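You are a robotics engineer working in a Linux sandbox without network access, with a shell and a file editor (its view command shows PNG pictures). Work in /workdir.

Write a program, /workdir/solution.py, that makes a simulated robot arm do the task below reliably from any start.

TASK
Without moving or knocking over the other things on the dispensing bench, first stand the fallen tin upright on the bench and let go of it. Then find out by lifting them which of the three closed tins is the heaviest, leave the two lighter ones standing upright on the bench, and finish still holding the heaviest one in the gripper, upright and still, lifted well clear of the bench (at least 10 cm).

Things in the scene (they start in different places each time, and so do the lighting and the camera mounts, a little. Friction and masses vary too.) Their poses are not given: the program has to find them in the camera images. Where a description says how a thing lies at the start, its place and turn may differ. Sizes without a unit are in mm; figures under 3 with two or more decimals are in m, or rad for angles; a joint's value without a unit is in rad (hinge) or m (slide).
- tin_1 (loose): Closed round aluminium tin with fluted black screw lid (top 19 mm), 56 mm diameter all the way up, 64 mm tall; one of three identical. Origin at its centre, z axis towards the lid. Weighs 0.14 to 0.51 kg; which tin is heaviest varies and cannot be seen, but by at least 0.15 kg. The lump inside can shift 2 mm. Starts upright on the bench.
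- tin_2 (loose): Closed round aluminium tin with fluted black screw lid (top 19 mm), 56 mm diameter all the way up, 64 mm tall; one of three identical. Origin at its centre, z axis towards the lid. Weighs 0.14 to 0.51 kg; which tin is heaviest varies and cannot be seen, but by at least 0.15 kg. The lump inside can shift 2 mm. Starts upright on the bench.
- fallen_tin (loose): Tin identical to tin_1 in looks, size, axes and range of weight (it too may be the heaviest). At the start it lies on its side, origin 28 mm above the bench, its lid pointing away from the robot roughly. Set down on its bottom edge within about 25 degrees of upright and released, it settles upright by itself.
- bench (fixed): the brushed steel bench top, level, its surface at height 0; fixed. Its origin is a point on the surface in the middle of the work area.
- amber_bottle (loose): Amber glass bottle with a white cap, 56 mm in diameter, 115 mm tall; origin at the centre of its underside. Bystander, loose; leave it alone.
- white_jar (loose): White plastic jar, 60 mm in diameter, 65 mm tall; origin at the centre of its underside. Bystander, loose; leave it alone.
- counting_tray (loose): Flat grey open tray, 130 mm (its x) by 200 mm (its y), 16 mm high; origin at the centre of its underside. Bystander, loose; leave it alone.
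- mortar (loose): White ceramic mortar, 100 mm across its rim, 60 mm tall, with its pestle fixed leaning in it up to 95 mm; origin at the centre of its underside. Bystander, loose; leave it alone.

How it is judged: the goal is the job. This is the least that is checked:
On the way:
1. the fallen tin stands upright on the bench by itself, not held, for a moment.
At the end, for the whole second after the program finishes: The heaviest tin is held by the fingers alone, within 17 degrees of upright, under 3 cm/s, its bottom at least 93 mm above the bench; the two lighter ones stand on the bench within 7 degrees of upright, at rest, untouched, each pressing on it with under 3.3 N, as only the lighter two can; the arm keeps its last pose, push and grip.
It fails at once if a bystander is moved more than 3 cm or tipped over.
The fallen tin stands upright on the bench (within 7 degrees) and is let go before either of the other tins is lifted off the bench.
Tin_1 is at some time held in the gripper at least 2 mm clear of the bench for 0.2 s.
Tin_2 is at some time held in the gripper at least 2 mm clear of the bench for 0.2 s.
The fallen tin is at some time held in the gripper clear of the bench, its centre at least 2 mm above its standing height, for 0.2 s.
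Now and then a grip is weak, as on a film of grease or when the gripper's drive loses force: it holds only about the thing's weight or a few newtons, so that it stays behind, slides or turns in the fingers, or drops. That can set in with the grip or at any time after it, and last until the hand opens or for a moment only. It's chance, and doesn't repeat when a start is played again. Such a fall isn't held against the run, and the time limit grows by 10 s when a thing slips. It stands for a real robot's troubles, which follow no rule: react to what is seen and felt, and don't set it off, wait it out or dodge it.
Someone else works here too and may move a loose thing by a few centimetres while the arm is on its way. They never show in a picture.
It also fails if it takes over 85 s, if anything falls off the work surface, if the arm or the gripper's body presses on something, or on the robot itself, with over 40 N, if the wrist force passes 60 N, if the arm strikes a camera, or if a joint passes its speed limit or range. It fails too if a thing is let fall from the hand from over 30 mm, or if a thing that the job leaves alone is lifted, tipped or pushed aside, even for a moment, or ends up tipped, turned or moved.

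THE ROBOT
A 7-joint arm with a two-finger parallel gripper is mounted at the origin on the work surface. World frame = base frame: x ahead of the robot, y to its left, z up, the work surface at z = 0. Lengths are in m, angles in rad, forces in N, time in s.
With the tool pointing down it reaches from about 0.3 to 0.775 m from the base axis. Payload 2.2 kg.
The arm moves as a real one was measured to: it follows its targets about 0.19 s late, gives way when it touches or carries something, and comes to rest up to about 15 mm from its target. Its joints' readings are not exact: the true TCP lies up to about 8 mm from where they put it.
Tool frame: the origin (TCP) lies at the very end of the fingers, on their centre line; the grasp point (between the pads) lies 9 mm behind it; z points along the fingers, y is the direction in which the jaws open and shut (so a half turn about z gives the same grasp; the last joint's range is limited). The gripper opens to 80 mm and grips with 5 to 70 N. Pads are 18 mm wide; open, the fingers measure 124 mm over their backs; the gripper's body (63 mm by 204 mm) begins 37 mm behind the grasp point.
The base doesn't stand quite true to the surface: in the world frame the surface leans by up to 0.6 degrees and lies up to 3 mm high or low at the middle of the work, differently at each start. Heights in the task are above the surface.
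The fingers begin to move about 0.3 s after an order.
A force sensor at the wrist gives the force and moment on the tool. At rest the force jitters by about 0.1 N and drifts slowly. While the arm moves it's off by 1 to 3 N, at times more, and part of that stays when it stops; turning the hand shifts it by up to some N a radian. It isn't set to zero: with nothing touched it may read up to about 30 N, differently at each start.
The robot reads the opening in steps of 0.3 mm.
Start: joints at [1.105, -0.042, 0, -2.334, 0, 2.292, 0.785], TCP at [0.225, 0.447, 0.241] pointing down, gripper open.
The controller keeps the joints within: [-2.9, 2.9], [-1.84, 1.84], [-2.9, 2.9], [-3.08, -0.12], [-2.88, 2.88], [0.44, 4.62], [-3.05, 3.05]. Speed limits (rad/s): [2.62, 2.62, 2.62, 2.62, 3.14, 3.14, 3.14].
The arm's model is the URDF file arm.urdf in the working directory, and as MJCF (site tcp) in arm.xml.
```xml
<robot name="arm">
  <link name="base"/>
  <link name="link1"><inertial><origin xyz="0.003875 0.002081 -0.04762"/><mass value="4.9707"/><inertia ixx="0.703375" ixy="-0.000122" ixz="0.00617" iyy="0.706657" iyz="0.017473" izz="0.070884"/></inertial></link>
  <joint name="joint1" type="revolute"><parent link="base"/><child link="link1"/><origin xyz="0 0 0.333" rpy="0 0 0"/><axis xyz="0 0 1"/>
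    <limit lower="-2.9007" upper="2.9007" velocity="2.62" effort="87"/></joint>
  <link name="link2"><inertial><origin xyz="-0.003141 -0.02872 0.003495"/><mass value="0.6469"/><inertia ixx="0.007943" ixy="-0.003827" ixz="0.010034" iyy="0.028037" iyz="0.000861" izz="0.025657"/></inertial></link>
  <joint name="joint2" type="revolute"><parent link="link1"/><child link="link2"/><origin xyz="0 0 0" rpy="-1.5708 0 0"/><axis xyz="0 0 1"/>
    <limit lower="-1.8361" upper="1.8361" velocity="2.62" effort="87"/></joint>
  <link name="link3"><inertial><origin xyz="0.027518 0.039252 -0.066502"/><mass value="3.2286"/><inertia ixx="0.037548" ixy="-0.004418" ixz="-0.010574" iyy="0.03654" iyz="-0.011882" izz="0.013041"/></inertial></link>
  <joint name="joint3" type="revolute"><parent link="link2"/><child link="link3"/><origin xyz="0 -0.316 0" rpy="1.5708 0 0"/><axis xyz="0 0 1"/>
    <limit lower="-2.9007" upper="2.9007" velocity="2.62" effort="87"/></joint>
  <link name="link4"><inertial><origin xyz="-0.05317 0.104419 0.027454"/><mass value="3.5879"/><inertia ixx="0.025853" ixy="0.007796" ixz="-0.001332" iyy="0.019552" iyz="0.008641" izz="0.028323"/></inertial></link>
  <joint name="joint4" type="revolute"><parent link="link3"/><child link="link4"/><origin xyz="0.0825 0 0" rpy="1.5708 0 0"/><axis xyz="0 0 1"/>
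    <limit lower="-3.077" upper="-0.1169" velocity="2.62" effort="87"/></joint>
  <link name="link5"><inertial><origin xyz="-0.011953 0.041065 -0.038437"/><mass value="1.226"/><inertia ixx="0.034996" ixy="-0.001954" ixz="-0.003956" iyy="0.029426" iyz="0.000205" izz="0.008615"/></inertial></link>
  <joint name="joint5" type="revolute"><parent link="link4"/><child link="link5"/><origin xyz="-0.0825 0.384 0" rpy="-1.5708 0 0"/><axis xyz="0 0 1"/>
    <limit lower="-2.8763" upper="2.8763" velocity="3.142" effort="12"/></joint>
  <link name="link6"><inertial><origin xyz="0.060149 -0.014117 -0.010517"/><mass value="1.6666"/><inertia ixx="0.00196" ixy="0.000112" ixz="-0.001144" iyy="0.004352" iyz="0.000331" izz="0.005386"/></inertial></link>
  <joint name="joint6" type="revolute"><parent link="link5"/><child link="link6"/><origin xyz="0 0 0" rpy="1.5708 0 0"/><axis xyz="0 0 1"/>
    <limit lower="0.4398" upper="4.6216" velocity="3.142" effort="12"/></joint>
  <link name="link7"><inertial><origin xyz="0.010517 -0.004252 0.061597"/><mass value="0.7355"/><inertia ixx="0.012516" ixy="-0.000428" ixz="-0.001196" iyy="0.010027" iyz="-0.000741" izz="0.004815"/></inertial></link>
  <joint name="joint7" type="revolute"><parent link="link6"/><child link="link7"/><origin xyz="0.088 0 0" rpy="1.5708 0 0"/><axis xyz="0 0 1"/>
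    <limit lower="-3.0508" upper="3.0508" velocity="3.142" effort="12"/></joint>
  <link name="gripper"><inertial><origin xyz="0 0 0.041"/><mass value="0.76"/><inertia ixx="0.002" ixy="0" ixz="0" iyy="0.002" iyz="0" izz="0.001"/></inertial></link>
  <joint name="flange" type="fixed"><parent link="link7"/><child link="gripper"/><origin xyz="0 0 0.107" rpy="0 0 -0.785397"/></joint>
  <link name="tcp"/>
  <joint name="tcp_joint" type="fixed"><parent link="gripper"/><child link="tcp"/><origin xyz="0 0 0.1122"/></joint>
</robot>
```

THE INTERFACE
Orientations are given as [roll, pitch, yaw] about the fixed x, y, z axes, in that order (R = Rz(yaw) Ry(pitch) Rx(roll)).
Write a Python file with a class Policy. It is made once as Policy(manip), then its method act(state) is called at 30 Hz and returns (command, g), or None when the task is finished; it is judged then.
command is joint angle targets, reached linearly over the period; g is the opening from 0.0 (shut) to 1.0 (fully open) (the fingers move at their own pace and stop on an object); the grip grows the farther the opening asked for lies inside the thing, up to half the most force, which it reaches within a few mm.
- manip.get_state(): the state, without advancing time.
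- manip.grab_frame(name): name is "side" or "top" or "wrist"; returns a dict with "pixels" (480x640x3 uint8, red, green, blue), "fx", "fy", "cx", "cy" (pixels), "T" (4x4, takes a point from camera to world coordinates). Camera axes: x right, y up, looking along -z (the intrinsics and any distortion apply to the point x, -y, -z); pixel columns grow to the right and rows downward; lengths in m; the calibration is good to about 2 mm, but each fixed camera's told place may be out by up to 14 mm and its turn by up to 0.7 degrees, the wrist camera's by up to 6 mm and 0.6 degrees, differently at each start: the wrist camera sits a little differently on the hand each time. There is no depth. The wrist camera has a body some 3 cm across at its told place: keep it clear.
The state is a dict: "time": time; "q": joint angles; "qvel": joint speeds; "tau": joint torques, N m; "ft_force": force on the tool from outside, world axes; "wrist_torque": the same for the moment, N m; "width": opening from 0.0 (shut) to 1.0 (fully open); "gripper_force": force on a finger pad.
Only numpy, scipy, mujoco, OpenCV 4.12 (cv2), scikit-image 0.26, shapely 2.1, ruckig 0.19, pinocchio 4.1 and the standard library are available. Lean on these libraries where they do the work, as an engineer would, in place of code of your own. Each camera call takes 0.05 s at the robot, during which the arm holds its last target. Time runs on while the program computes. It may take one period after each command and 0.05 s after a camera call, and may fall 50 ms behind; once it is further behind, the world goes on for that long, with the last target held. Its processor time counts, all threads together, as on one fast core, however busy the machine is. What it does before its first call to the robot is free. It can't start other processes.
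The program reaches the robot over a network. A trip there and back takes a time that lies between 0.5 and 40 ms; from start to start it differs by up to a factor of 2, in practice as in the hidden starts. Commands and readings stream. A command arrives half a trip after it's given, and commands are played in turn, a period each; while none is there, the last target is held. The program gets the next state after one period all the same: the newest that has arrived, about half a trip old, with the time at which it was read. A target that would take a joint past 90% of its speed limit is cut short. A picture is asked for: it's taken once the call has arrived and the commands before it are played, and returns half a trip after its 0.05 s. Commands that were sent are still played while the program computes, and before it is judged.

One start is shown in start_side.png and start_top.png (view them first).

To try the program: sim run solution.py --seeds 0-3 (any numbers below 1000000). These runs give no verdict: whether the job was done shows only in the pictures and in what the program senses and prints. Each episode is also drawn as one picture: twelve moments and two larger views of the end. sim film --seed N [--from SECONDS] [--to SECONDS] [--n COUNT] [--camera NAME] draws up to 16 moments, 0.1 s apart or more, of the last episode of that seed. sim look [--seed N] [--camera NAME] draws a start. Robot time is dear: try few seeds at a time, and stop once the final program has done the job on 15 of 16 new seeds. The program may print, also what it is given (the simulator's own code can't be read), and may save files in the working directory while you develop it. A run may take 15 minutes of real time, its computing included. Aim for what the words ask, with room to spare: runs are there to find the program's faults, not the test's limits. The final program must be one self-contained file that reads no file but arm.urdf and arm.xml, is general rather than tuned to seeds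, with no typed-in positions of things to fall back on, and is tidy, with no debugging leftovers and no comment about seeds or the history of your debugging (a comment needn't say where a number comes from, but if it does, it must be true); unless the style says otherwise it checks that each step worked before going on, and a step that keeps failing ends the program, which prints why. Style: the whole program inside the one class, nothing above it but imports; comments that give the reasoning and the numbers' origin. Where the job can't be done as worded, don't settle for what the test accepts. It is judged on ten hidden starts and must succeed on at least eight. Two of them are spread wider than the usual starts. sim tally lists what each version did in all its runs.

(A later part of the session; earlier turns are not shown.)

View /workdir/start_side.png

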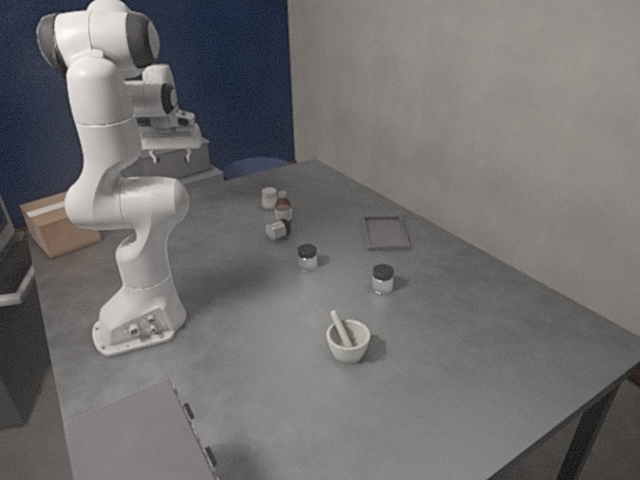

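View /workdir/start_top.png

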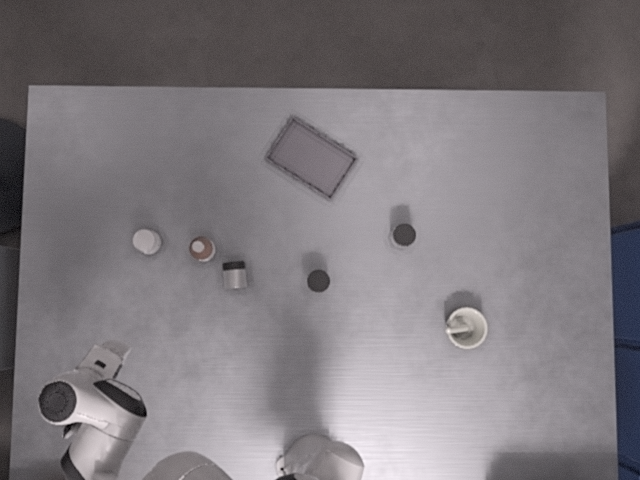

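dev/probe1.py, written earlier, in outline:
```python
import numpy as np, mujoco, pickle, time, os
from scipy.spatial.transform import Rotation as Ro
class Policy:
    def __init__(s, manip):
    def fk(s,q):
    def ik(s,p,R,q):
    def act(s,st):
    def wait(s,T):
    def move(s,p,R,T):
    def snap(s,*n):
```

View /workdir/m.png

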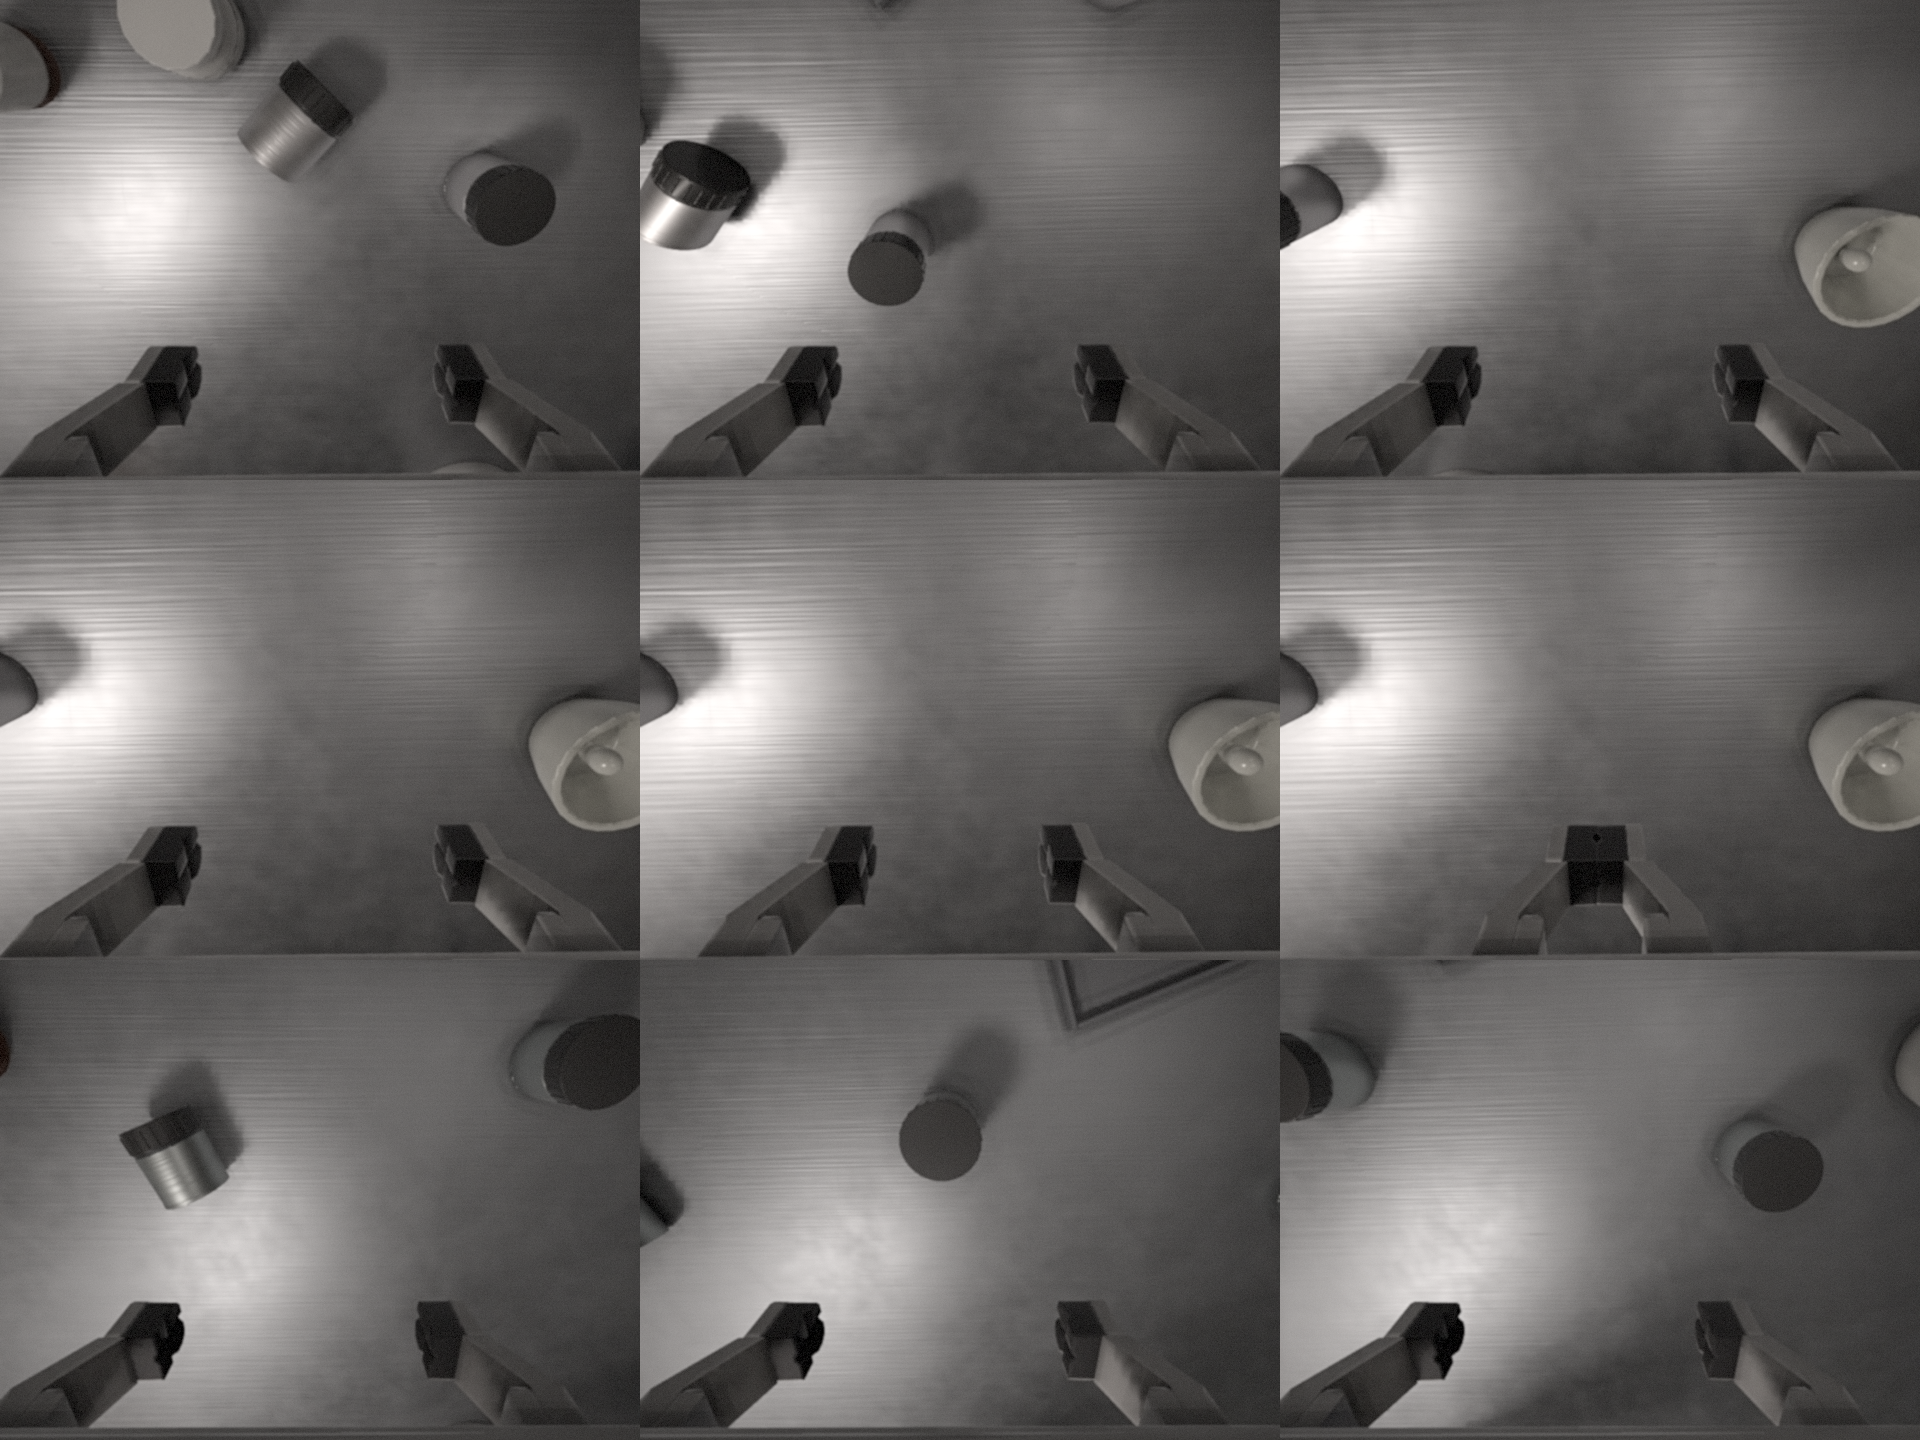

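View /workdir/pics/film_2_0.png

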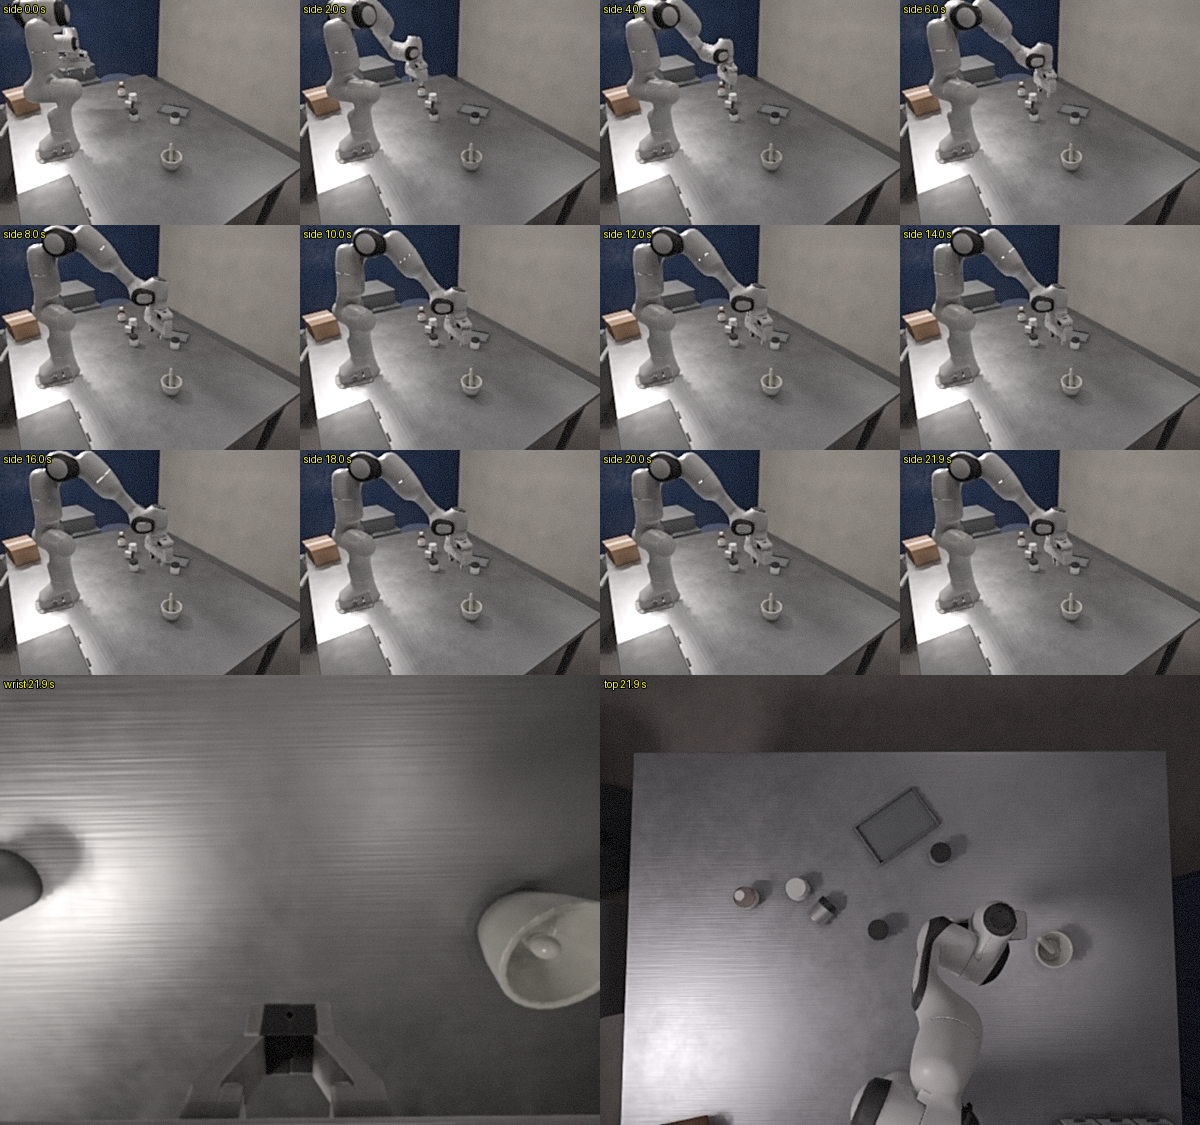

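```bash
cd /workdir; cat > dev/a2.py <<'E'
import pickle,numpy as np,cv2,sys
sys.path.insert(0,'dev')
from probe1 import *
np.set_printoptions(precision=3,suppress=True,linewidth=170)
P=Policy(None)
log,fr=pickle.load(open('dev/p1_0.pkl','rb'))
t=np.array([l['time'] for l in log]);q=np.array([l['q'] for l in log]);qd=np.array([l['qvel'] for l in log]);c=np.array([l['cmd'] for l in log]);tau=np.array([l['tau'] for l in log])
G=[];Js=[]
for a in q:
    P.D.qpos[:]=a;P.D.qvel[:]=0;mujoco.mj_forward(P.M,P.D);G.append(P.D.qfrc_bias.copy());J=np.zeros((6,7));mujoco.mj_jacSite(P.M,P.D,J[:3],J[3:],0);Js.append(J)
u=tau-np.array(G)
for i in list(range(90,len(t),24)): print('%.1f'%t[i],(c[i]-q[i])*1e3,u[i],np.abs(qd[i]).max().round(3))
for d in (0.03,0.05,0.07,.09,.12):
  for off in (0,.1122):
    cd=np.array([np.interp(t-d,t,c[:,j]) for j in range(7)]).T; e=cd-q
    A=[];b=[]
    for i in range(len(t)):
        J=Js[i].copy(); z=P.fk(q[i])[1][:,2]; J[:3]+=np.cross(J[3:].T,-off*z).T
        A.append(np.c_[np.diag(e[i]),J[:3].T@J[:3]@e[i],J[3:].T@J[3:]@e[i],-np.diag(qd[i]),-J[:3].T@J[:3]@qd[i],-J[3:].T@J[3:]@qd[i],np.eye(7)]);b.append(u[i])
    A=np.vstack(A);b=np.concatenate(b);x=np.linalg.lstsq(A,b,rcond=None)[0];print(d,off,(A@x-b).std().round(3),x[:9].round(0),x[9:18].round(1),x[18:].round(2))
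for j in range(7):
    m=np.abs(qd[:,j])>.02
    if m.sum()>5: print(j,np.linalg.lstsq(np.c_[np.sign(qd[m,j]),qd[m,j],np.ones(m.sum()),np.gradient(qd[:,j],t)[m]],u[m,j],rcond=None)[0])
E
python dev/a2.py
for s in $(seq 12 51); do sim look --seed $s --camera wrist; done | tail -1; for s in $(seq 12 51); do sim look --seed $s --camera top; done | tail -1
```

```text
3.2 [ 3.07  10.908 -0.276 12.946 16.374 14.382  6.021] [-0.018 -0.248 -0.126  1.496  0.854  0.838  0.352] 0.0
4.1 [ -68.189   -5.654  -63.012   -6.353    7.211   18.375 -145.599] [-2.002 -0.753 -1.753 -0.148  0.048  0.689 -0.32 ] 0.484
4.9 [ -0.677  18.865  -2.242  18.764  27.163   8.636 -29.371] [-0.166 -0.099 -0.207  1.325  0.906  0.595 -0.354] 0.044
5.7 [ -0.56   12.838  -2.093  14.762  26.141   8.636 -26.604] [-0.365 -0.097 -0.422  1.419  0.954  0.625 -0.282] 0.001
6.6 [ -65.648  -32.388  -59.11   -31.238   -9.494   19.078 -125.79 ] [-2.546 -1.615 -2.312 -0.355 -0.162  0.52  -0.376] 0.386
7.4 [ -4.408  -6.488  -5.819   1.136  13.092  13.658 -31.948] [ 0.254 -1.197  0.203  1.175  0.436  0.821 -0.317] 0.124
8.2 [ -1.236  -6.487  -2.709   1.135  13.096  13.305 -21.62 ] [-0.411 -1.14  -0.512  1.06   0.456  0.78  -0.35 ] 0.001
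9.0 [-20.192  63.778  25.598   1.1    69.819  55.618 -56.773] [-0.821 -0.104  0.86   0.352  0.806  0.726 -0.319] 0.375
9.8 [-16.981  -2.135  14.236   3.637  23.856  14.123 -26.599] [-1.02  -0.773  0.325  1.014  0.932  0.741 -0.286] 0.002
10.6 [ -3.048 -43.329  -6.696   3.081 -35.016 -32.302  21.832] [-0.899 -1.885 -1.158  1.143 -0.658 -0.715  0.312] 0.116
11.4 [ -3.049 -21.422  -4.545   3.047 -21.491 -28.128  17.694] [-0.827 -1.464 -0.933  0.673 -0.647 -0.676  0.317] 0.001
12.2 [-16.146  24.131  15.86    1.672  38.477  18.281 -31.011] [-0.968  0.2    0.588 -0.001  0.969  0.513 -0.314] 0.101
13.0 [-16.147   4.474  14.485   1.758  25.005  18.28  -26.53 ] [-0.982 -0.15   0.4    0.494  0.956  0.717 -0.28 ] 0.001
13.8 [ -2.175 -41.766  -6.534   2.979 -34.566 -28.126  22.088] [-0.837 -1.985 -1.09   1.203 -0.569 -0.402  0.386] 0.099
14.6 [ -2.176 -21.78   -5.229   2.763 -21.499 -27.947  17.774] [-0.874 -1.49  -1.134  0.59  -0.652 -0.702  0.368] 0.001
15.4 [  4.466 -44.978 -12.06    7.174 -36.892 -46.621  29.457] [-0.442 -1.569 -1.039  1.18  -0.563 -0.679  0.251] 0.159
16.2 [  4.466 -17.985  -8.414   5.758 -20.024 -28.47   18.945] [-0.251 -1.362 -0.951  0.873 -0.672 -0.669  0.379] 0.001
17.0 [ -1.637  24.473   1.775  -0.087  36.137  21.039 -26.012] [-0.227  0.162 -0.025  0.035  0.93   0.543 -0.299] 0.104
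17.8 [ -1.637   4.602   1.772   0.118  25.319  19.899 -24.957] [-0.126 -0.146  0.074  0.433  0.93   0.797 -0.334] 0.001
18.9 [ -1.639   4.606   1.777   0.116  25.313  19.9   -24.958] [-0.168 -0.225  0.072  0.402  1.012  0.745 -0.292] 0.002
19.7 [ -1.638   4.602   1.776   0.118  25.312  19.898 -24.962] [-0.193 -0.236 -0.015  0.431  0.913  0.798 -0.314] 0.001
0.03 0 0.219 [ 37.  33.  49.  16.  29.  25.  11. 136.   2.] [ 8.   4.7 10.1 -0.2  4.9  4.5  1.9 18.9  0.7] [-0.34 -0.41 -0.32  0.36  0.12  0.09  0.05]
0.03 0.1122 0.218 [ 34.  31.  48.  20.  30.  26.  10. 139.   5.] [ 9.8  5.  12.5  2.1  5.   4.4  1.8 13.7  1.3] [-0.28 -0.41 -0.25  0.41  0.07  0.11  0.04]
0.05 0 0.188 [ 39.  35.  51.  17.  30.  25.  12. 169.   3.] [ 7.9  5.3  9.7  0.8  4.9  4.3  1.9 22.1  0.7] [-0.33 -0.35 -0.32  0.28  0.11  0.06  0.05]
0.05 0.1122 0.184 [ 35.  32.  50.  23.  32.  26.  11. 175.   7.] [ 9.7  5.5 12.3  3.4  5.1  4.2  1.8 17.   1.5] [-0.26 -0.34 -0.24  0.33  0.05  0.09  0.04]
0.07 0 0.156 [ 41.  36.  53.  18.  31.  25.  12. 211.   3.] [ 7.5  5.9  9.   1.8  4.9  4.   1.9 26.1  0.7] [-0.33 -0.28 -0.32  0.17  0.1   0.03  0.06]
0.07 0.1122 0.144 [ 36.  32.  51.  25.  33.  26.  11. 222.   9.] [ 9.2  6.  11.5  4.5  5.   3.9  1.7 21.6  1.7] [-0.23 -0.26 -0.21  0.23  0.03  0.05  0.04]
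0.09 0 0.127 [ 43.  38.  54.  18.  32.  25.  13. 260.   3.] [ 6.8  6.4  7.9  2.5  4.6  3.5  1.7 29.8  0.7] [-0.32 -0.2  -0.32  0.06  0.09 -0.01  0.06]
0.09 0.1122 0.101 [ 38.  32.  51.  26.  34.  26.  11. 279.  11.] [ 8.3  6.3 10.1  5.3  4.7  3.4  1.6 26.7  1.8] [-0.2  -0.17 -0.18  0.12  0.02  0.01  0.04]
0.12 0 0.113 [ 47.  38.  53.  16.  33.  24.  13. 346.   4.] [ 5.3  6.9  5.5  3.   3.9  2.6  1.4 34.3  0.6] [-0.31 -0.07 -0.31 -0.14  0.08 -0.08  0.06]
0.12 0.1122 0.046 [ 41.  30.  51.  25.  35.  25.  10. 389.  14.] [ 5.9  6.4  6.6  5.3  3.9  2.6  1.3 35.3  1.9] [-0.14 -0.   -0.12 -0.09 -0.01 -0.06  0.03]
0 [ 0.518  0.105 -0.518  2.356]
1 [ 0.951 -0.132 -0.896  1.344]
2 [ 0.673  0.565 -0.276  2.412]
3 [ 0.923 -0.092  0.541  0.614]
4 [ 0.78  -0.036  0.151  0.074]
5 [ 0.796 -0.469  0.057 -0.064]
6 [0.319 0.048 0.013 0.041]
picture: /workdir/pics/look_54.png
picture: /workdir/pics/look_94.png
```

```bash
cd /workdir; cat > dev/a3.py <<'E'
import cv2,numpy as np
T=np.array([[0.0005,0.9285,0.3713,0.0808],[1,-0.0004,-0.0005,0.0059],[-0.0003,0.3713,-0.9285,-0.0927]])
def pr(p):
    c=(np.array(p)-T[:,3])@T[:,:3]; return np.array([327.737+335.806*c[0]/-c[2],227.679-335.806*c[1]/-c[2]])
rows=[]
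for i in range(15,23):
    im=cv2.imread(f'pics/look_{i}.png'); im=np.clip(im*1.8,0,255).astype(np.uint8); z=cv2.resize(im,None,fx=4,fy=4,interpolation=cv2.INTER_CUBIC)
    for s in(-1,1):
        for p in [(x,s*y,zz) for x in(.009,-.009) for y in(.04,) for zz in (0,-.018)]:
            u=(pr(p)+.5)*4; cv2.circle(z,tuple(int(a) for a in u),3,(0,0,255),-1)
    rows.append(np.hstack([z[320*4:440*4,120*4:240*4],z[320*4:440*4,400*4:520*4]]))
cv2.imwrite('m.png',np.vstack([np.hstack(rows[i:i+2]) for i in (0,2,4,6)]))
for s in(-1,1): print(pr((.009,s*.04,0)),pr((.009,s*.04,-.018)))
E
python dev/a3.py
```

View /workdir/m.png

```text
[190.79159205 323.70117693] [166.96798509 363.79837814]
[429.10958251 323.76241867] [446.77030328 363.85357674]
```

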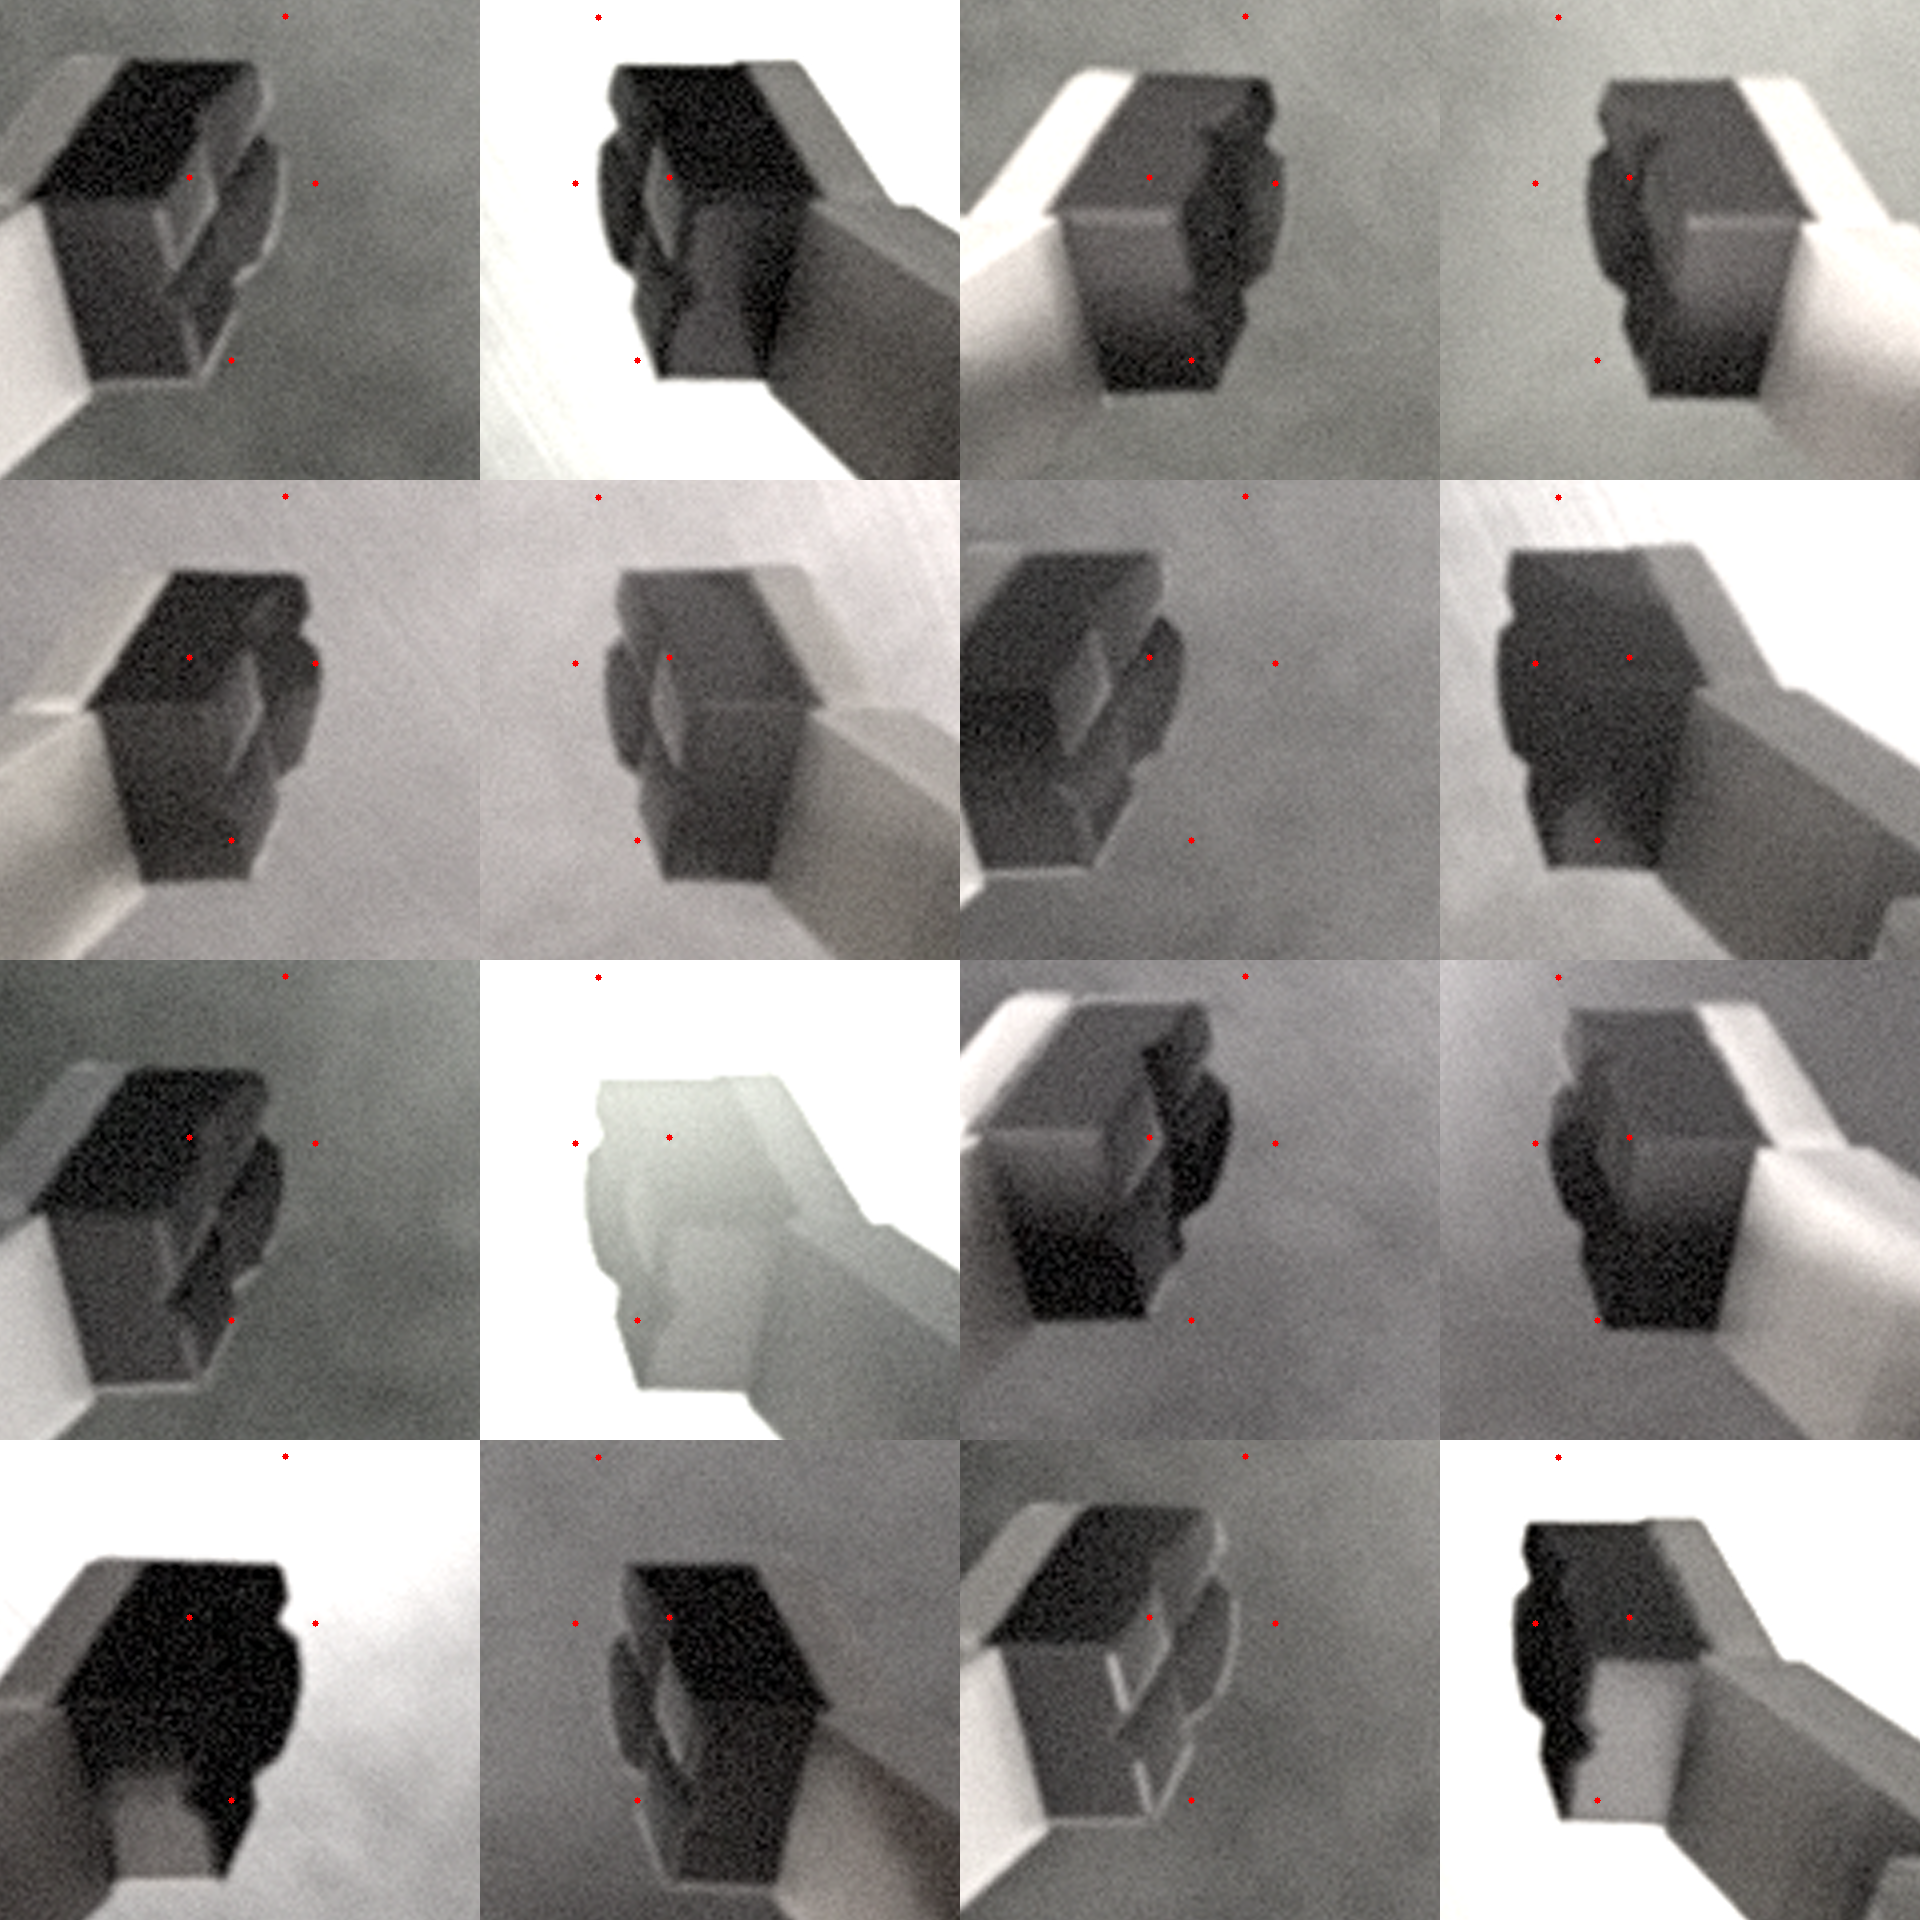

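```bash
cd /workdir; cat > dev/a4.py <<'E'
import cv2,numpy as np
np.set_printoptions(precision=2,suppress=True,linewidth=170)
L=[np.log(cv2.GaussianBlur(cv2.imread(f'pics/look_{i}.png',0).astype(np.float32),(0,0),1)+10) for i in [13]+list(range(15,55))]
def gr(l):
    g=np.dstack([cv2.Sobel(l,5,1,0),cv2.Sobel(l,5,0,1)])/8; return g/(np.linalg.norm(g,axis=2,keepdims=True)+.03)
G=[gr(l) for l in L]; out=[];S=[]
for x0 in (135,425):
    t=G[3][330:430,x0:x0+75].copy()
    for it in range(3):
        sh=[]
        for g in G:
            r=cv2.matchTemplate(g[300:460,x0-35:x0+110],t,cv2.TM_CCORR); y,x=np.unravel_index(r.argmax(),r.shape)
            f=lambda a,b,c:.5*(a-c)/(a-2*b+c)
            sh.append((x+f(*r[y,x-1:x+2])-35,y+f(*r[y-1:y+2,x])-30))
        sh=np.array(sh); sh-=sh.mean(0)
        W=lambda a,s:cv2.warpAffine(a,np.array([[1,0,-s[0]],[0,1,-s[1]]]),(640,480))
        t=np.mean([W(g,s) for g,s in zip(G,sh)],0)[330:430,x0:x0+75].copy()
    S.append(sh); m=np.mean([W(l,s) for l,s in zip(L,sh)],0)[320:440,x0-15:x0+85]
    z=cv2.resize(cv2.normalize(m,None,0,255,cv2.NORM_MINMAX).astype(np.uint8),None,fx=8,fy=8,interpolation=cv2.INTER_CUBIC); out.append(z)
cv2.imwrite('m.png',np.hstack(out)); S=np.hstack(S); print(np.c_[(S[:,:2]+S[:,2:])/2,S[:,2:]-S[:,:2]]); print(S.std(0))
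E
python dev/a4.py
```

View /workdir/m.png

```text
[[  8.08  12.43   1.92  -2.6 ]
 [ -0.48   1.8   11.24  -0.06]
 [ 10.21   6.39   6.12   1.37]
 [  6.31   8.67  -0.25  -0.55]
 [-17.07   4.01   9.61  -0.19]
 [ -2.71  14.19   4.53   1.6 ]
 [ -3.33  -1.85  11.52   2.02]
 [  3.26  17.34   8.1   -0.42]
 [ -8.27   4.1   -1.21   2.86]
 [  2.17   2.79   4.89  -1.12]
 [  1.1   -2.71   3.64   0.92]
 [  4.36   1.31  -7.81  -1.05]
 [  2.02  13.61  11.61   1.9 ]
 [-12.68 -17.04  -3.17  -1.87]
 [ -9.88   7.79  -1.77  -1.49]
 [ -2.28  14.74   0.45   0.76]
 [ 12.55  -5.86  -7.19   0.3 ]
 [ -6.7  -12.62  -6.3    0.69]
 [  3.1   14.95   3.29  -1.77]
 [  3.18   3.18  -9.54  -0.63]
 [ 13.34  -7.78   3.5    0.98]
 [ -1.26   3.82   6.51   1.36]
 [  2.04 -17.63  -0.26   0.9 ]
 [ -6.78  10.21  -2.21   0.97]
 [  5.07   1.35 -12.01  -4.59]
 [  9.24  -8.09  -8.87  -0.29]
 [ -3.34  -3.57 -12.39   1.16]
 [  4.74  10.36   1.19   1.25]
 [ 10.05  -7.64   0.54  -0.98]
 [-10.59  -7.52 -14.07  -2.59]
 [ -0.63  -0.96  13.62   0.1 ]
 [ -6.52   2.06  -1.11  -0.09]
 [  0.36  -9.99   4.53   1.6 ]
 [-12.8    9.27   9.81   0.28]
 [  0.47   3.67  -8.1    1.1 ]
 [  0.35  -9.97   2.52  -2.22]
 [ -1.49 -15.45  -9.6    1.18]
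 [-10.39 -18.1   -3.46   0.31]
 [  8.25  -7.13   2.55  -0.55]
 [ 10.5   -0.18   0.72   0.97]
 [ -3.55 -13.98 -13.08  -1.52]]
[8.22 9.75 8.2  9.86]
```

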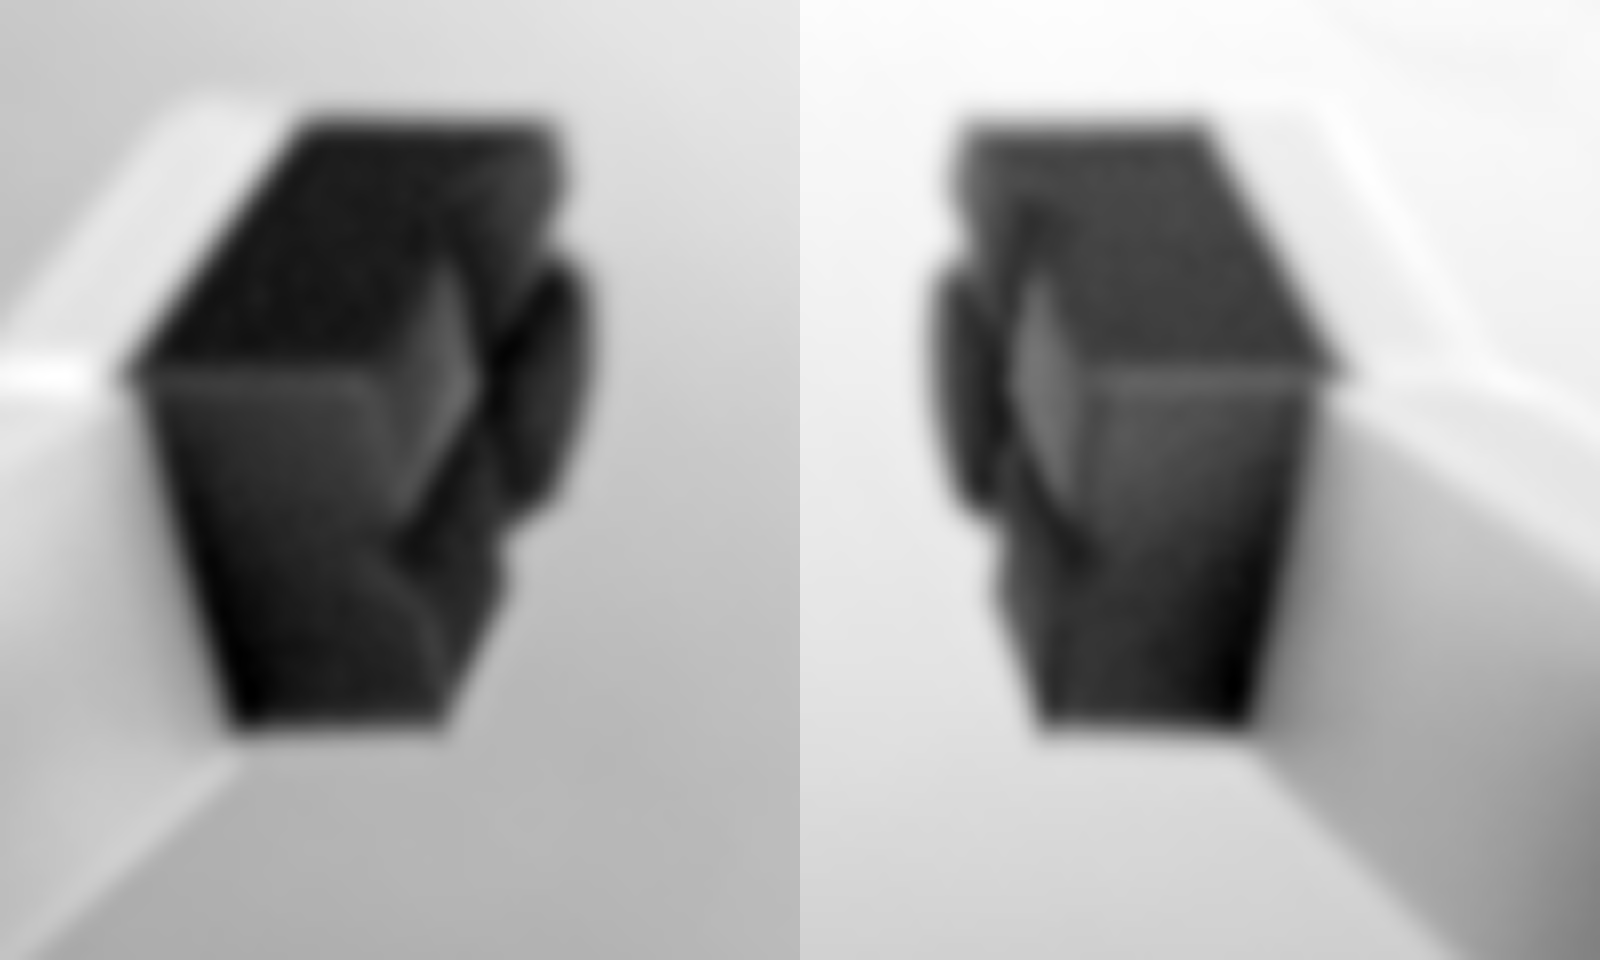

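```bash
cd /workdir; python -c "
import numpy as np,mujoco;print(mujoco.__version__)
np.set_printoptions(precision=1,suppress=True)
T=np.array([[0.0005,0.9285,0.3713,0.0808],[1,-0.0004,-0.0005,0.0059],[-0.0003,0.3713,-0.9285,-0.0927]])
def bp(x,y,x0,ax,val):
    u=x0+(x+.5)/8-.5;v=320+(y+.5)/8-.5;d=T[:,:3]@[(u-327.737)/335.806,-(v-227.679)/335.806,-1];return (T[:,3]+d*(val-T[ax,3])/d[ax])*1e3
L=[(120,375),(300,115),(552,117),(570,185),(550,245),(590,275),(597,350),(560,495),(505,535),(510,595),(445,733),(232,738),(140,390)]
R=[(1350,375),(1208,117),(965,119),(950,185),(965,250),(932,280),(928,360),(952,495),(1002,535),(995,595),(1040,735),(1250,738),(1318,390)]
for i,(l,r) in enumerate(zip(L,R)):
    pl=(0,.0087) if i in(0,1,2,12) else (2,-.018) if i in (10,11) else (2,{3:-.003,4:-.003,5:-.002,6:-.002,7:-.007,8:-.009,9:-.011}[i])
    print(bp(*l,120,*pl),bp(r[0]-800,r[1],410,*pl))
"; python -c "
import cv2,numpy as np
I=[cv2.resize(cv2.imread(f'/workdir/pics/look_{i}.png')[70:400,60:560],None,fx=.76,fy=.76,interpolation=cv2.INTER_AREA) for i in range(55,95)]
cv2.imwrite('/workdir/m.png',np.vstack([np.hstack(I[r*5:r*5+5]) for r in range(8)]))"
```

View /workdir/m.png

```text
3.10.0
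[  8.7 -49.  -18.7] [  8.7  48.8 -18.7]
[  8.7 -49.1  -4.8] [ 8.7 48.8 -4.9]
[  8.7 -38.9  -4.9] [ 8.7 39.  -5. ]
[  3.6 -39.7  -3. ] [ 3.6 39.5 -3. ]
[  0.5 -41.   -3. ] [ 0.2 40.5 -3. ]
[ -2. -40.  -2.] [-2.3 39.7 -2. ]
[ -6.2 -40.3  -2. ] [-6.7 40.  -2. ]
[ -9.2 -40.5  -7. ] [-9.2 39.9 -7. ]
[ -9.3 -42.   -9. ] [-9.3 41.4 -9. ]
[-10.4 -41.2 -11. ] [-10.4  40.7 -11. ]
[ -9.7 -40.8 -18. ] [ -9.8  40.3 -18. ]
[ -9.9 -49.  -18. ] [ -9.9  48.4 -18. ]
[  8.7 -47.9 -19.4] [  8.7  47.4 -19.4]
```

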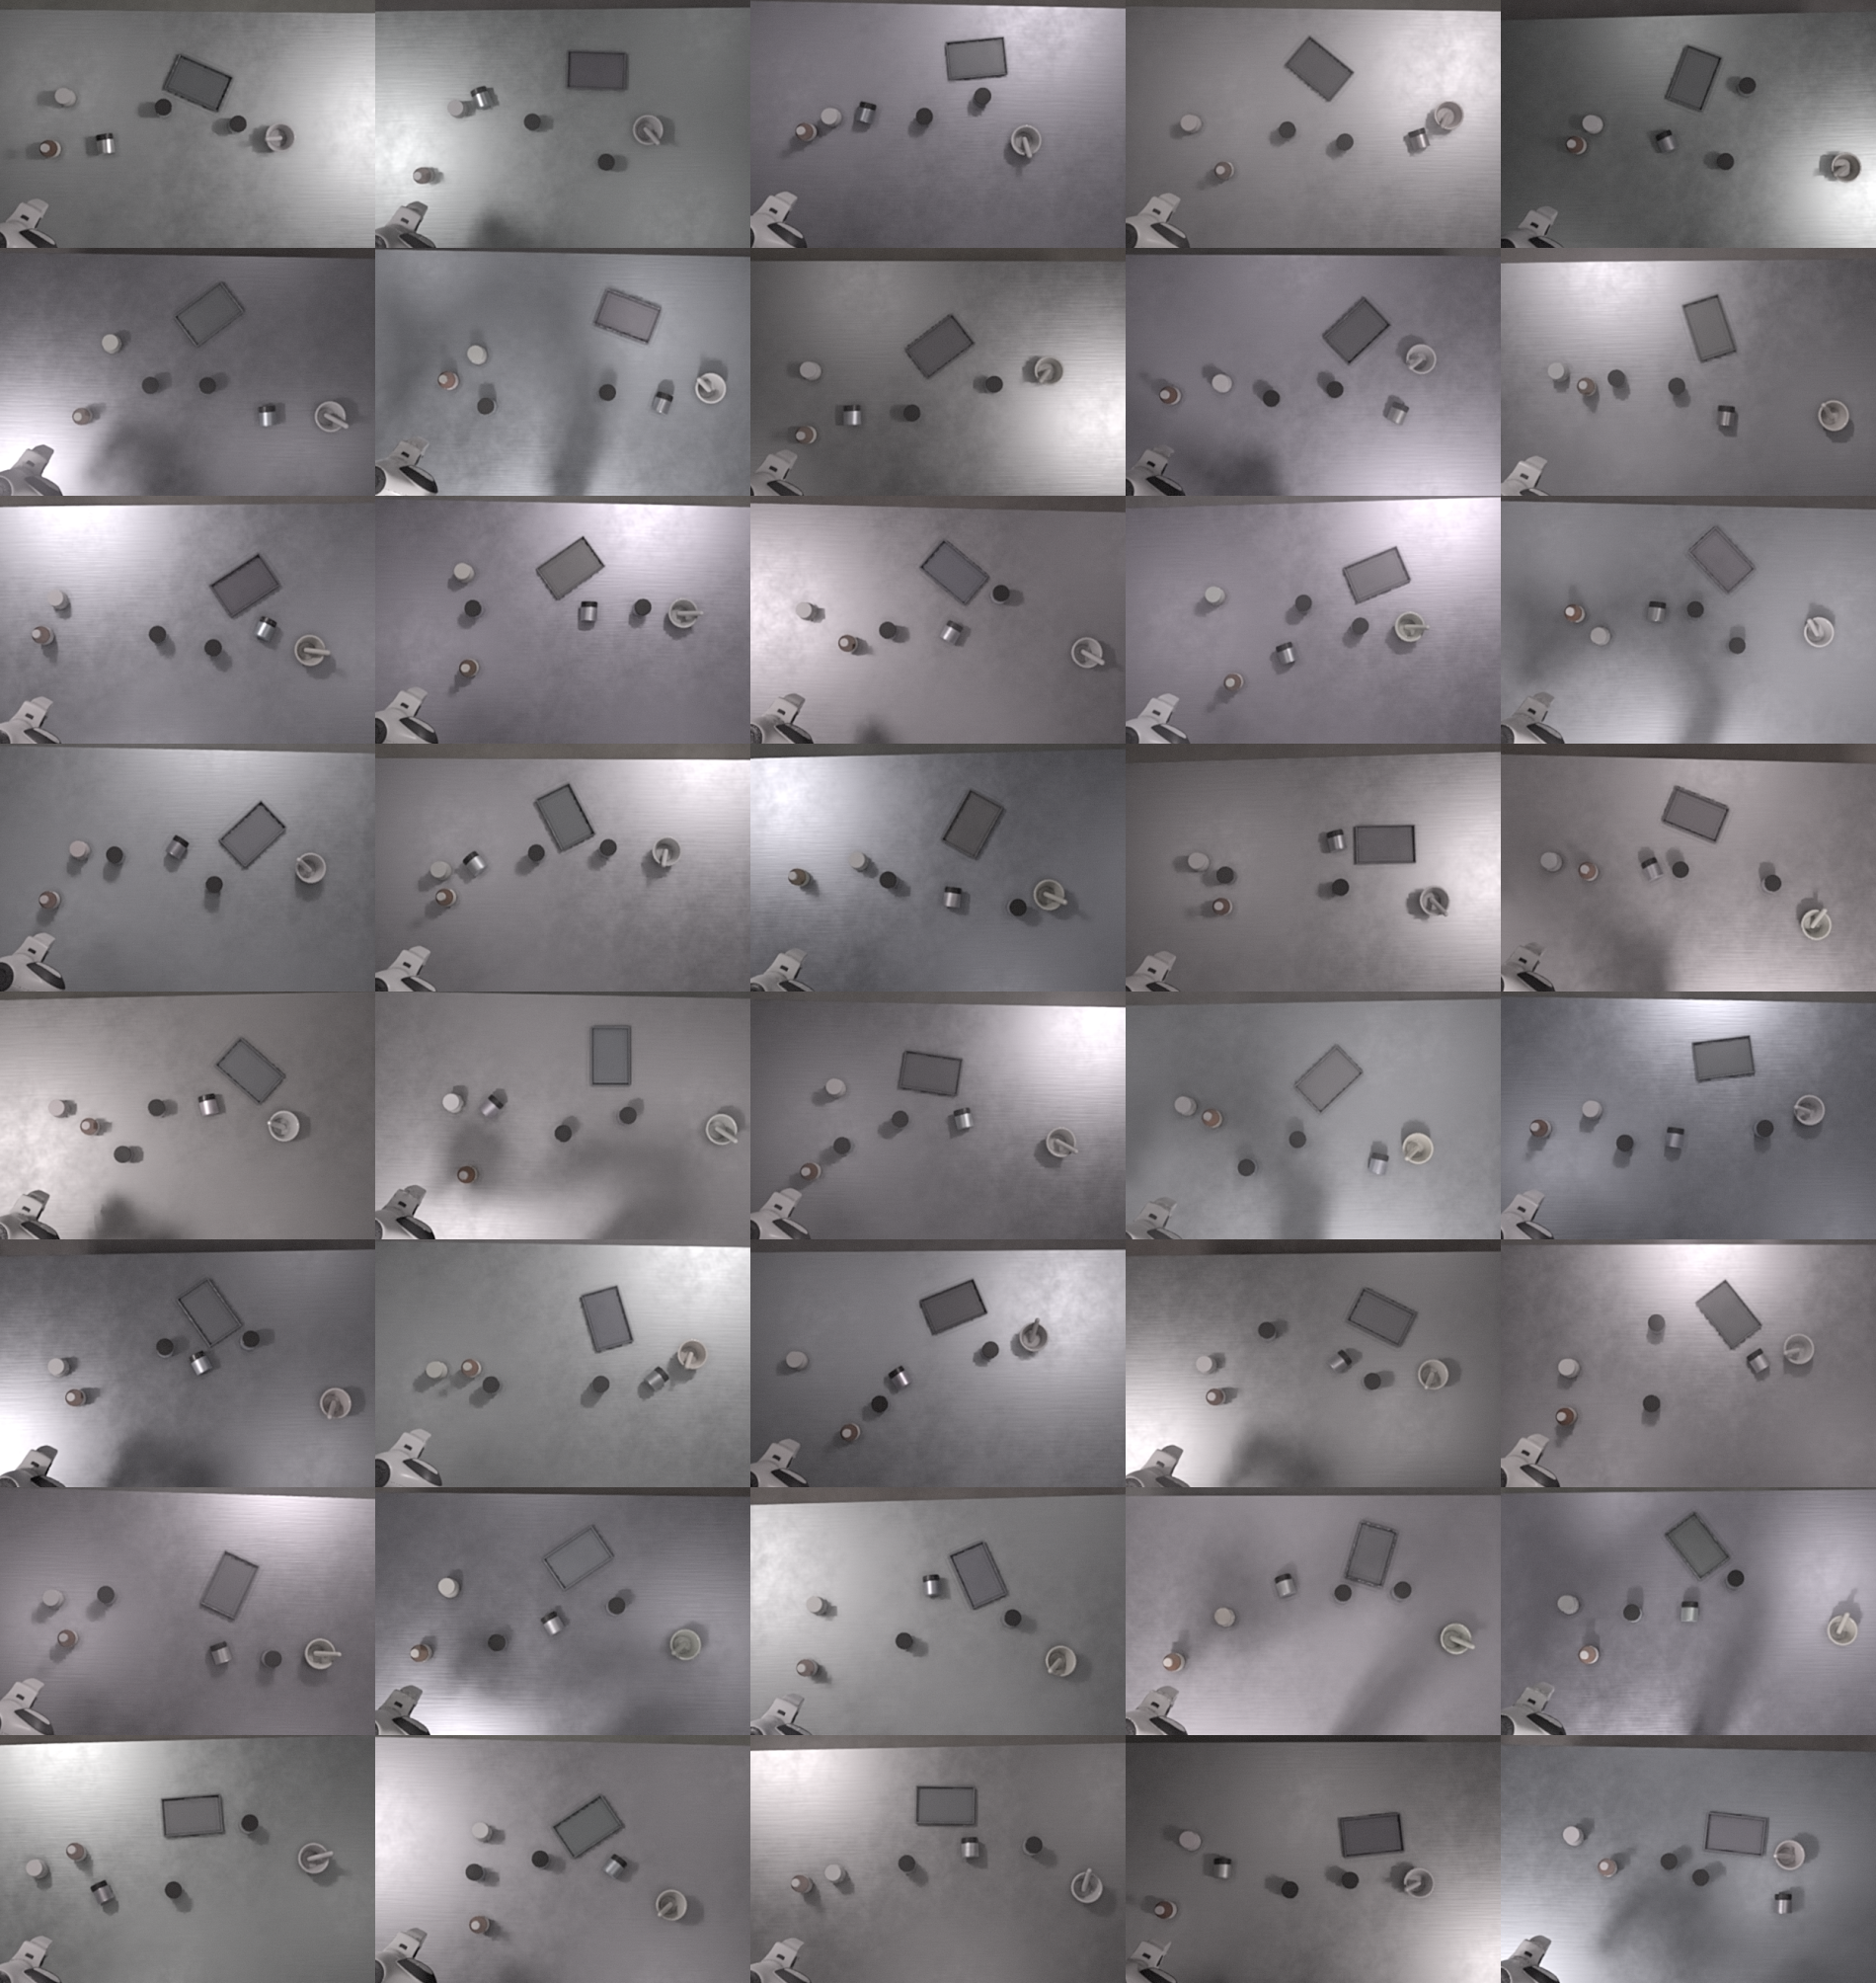

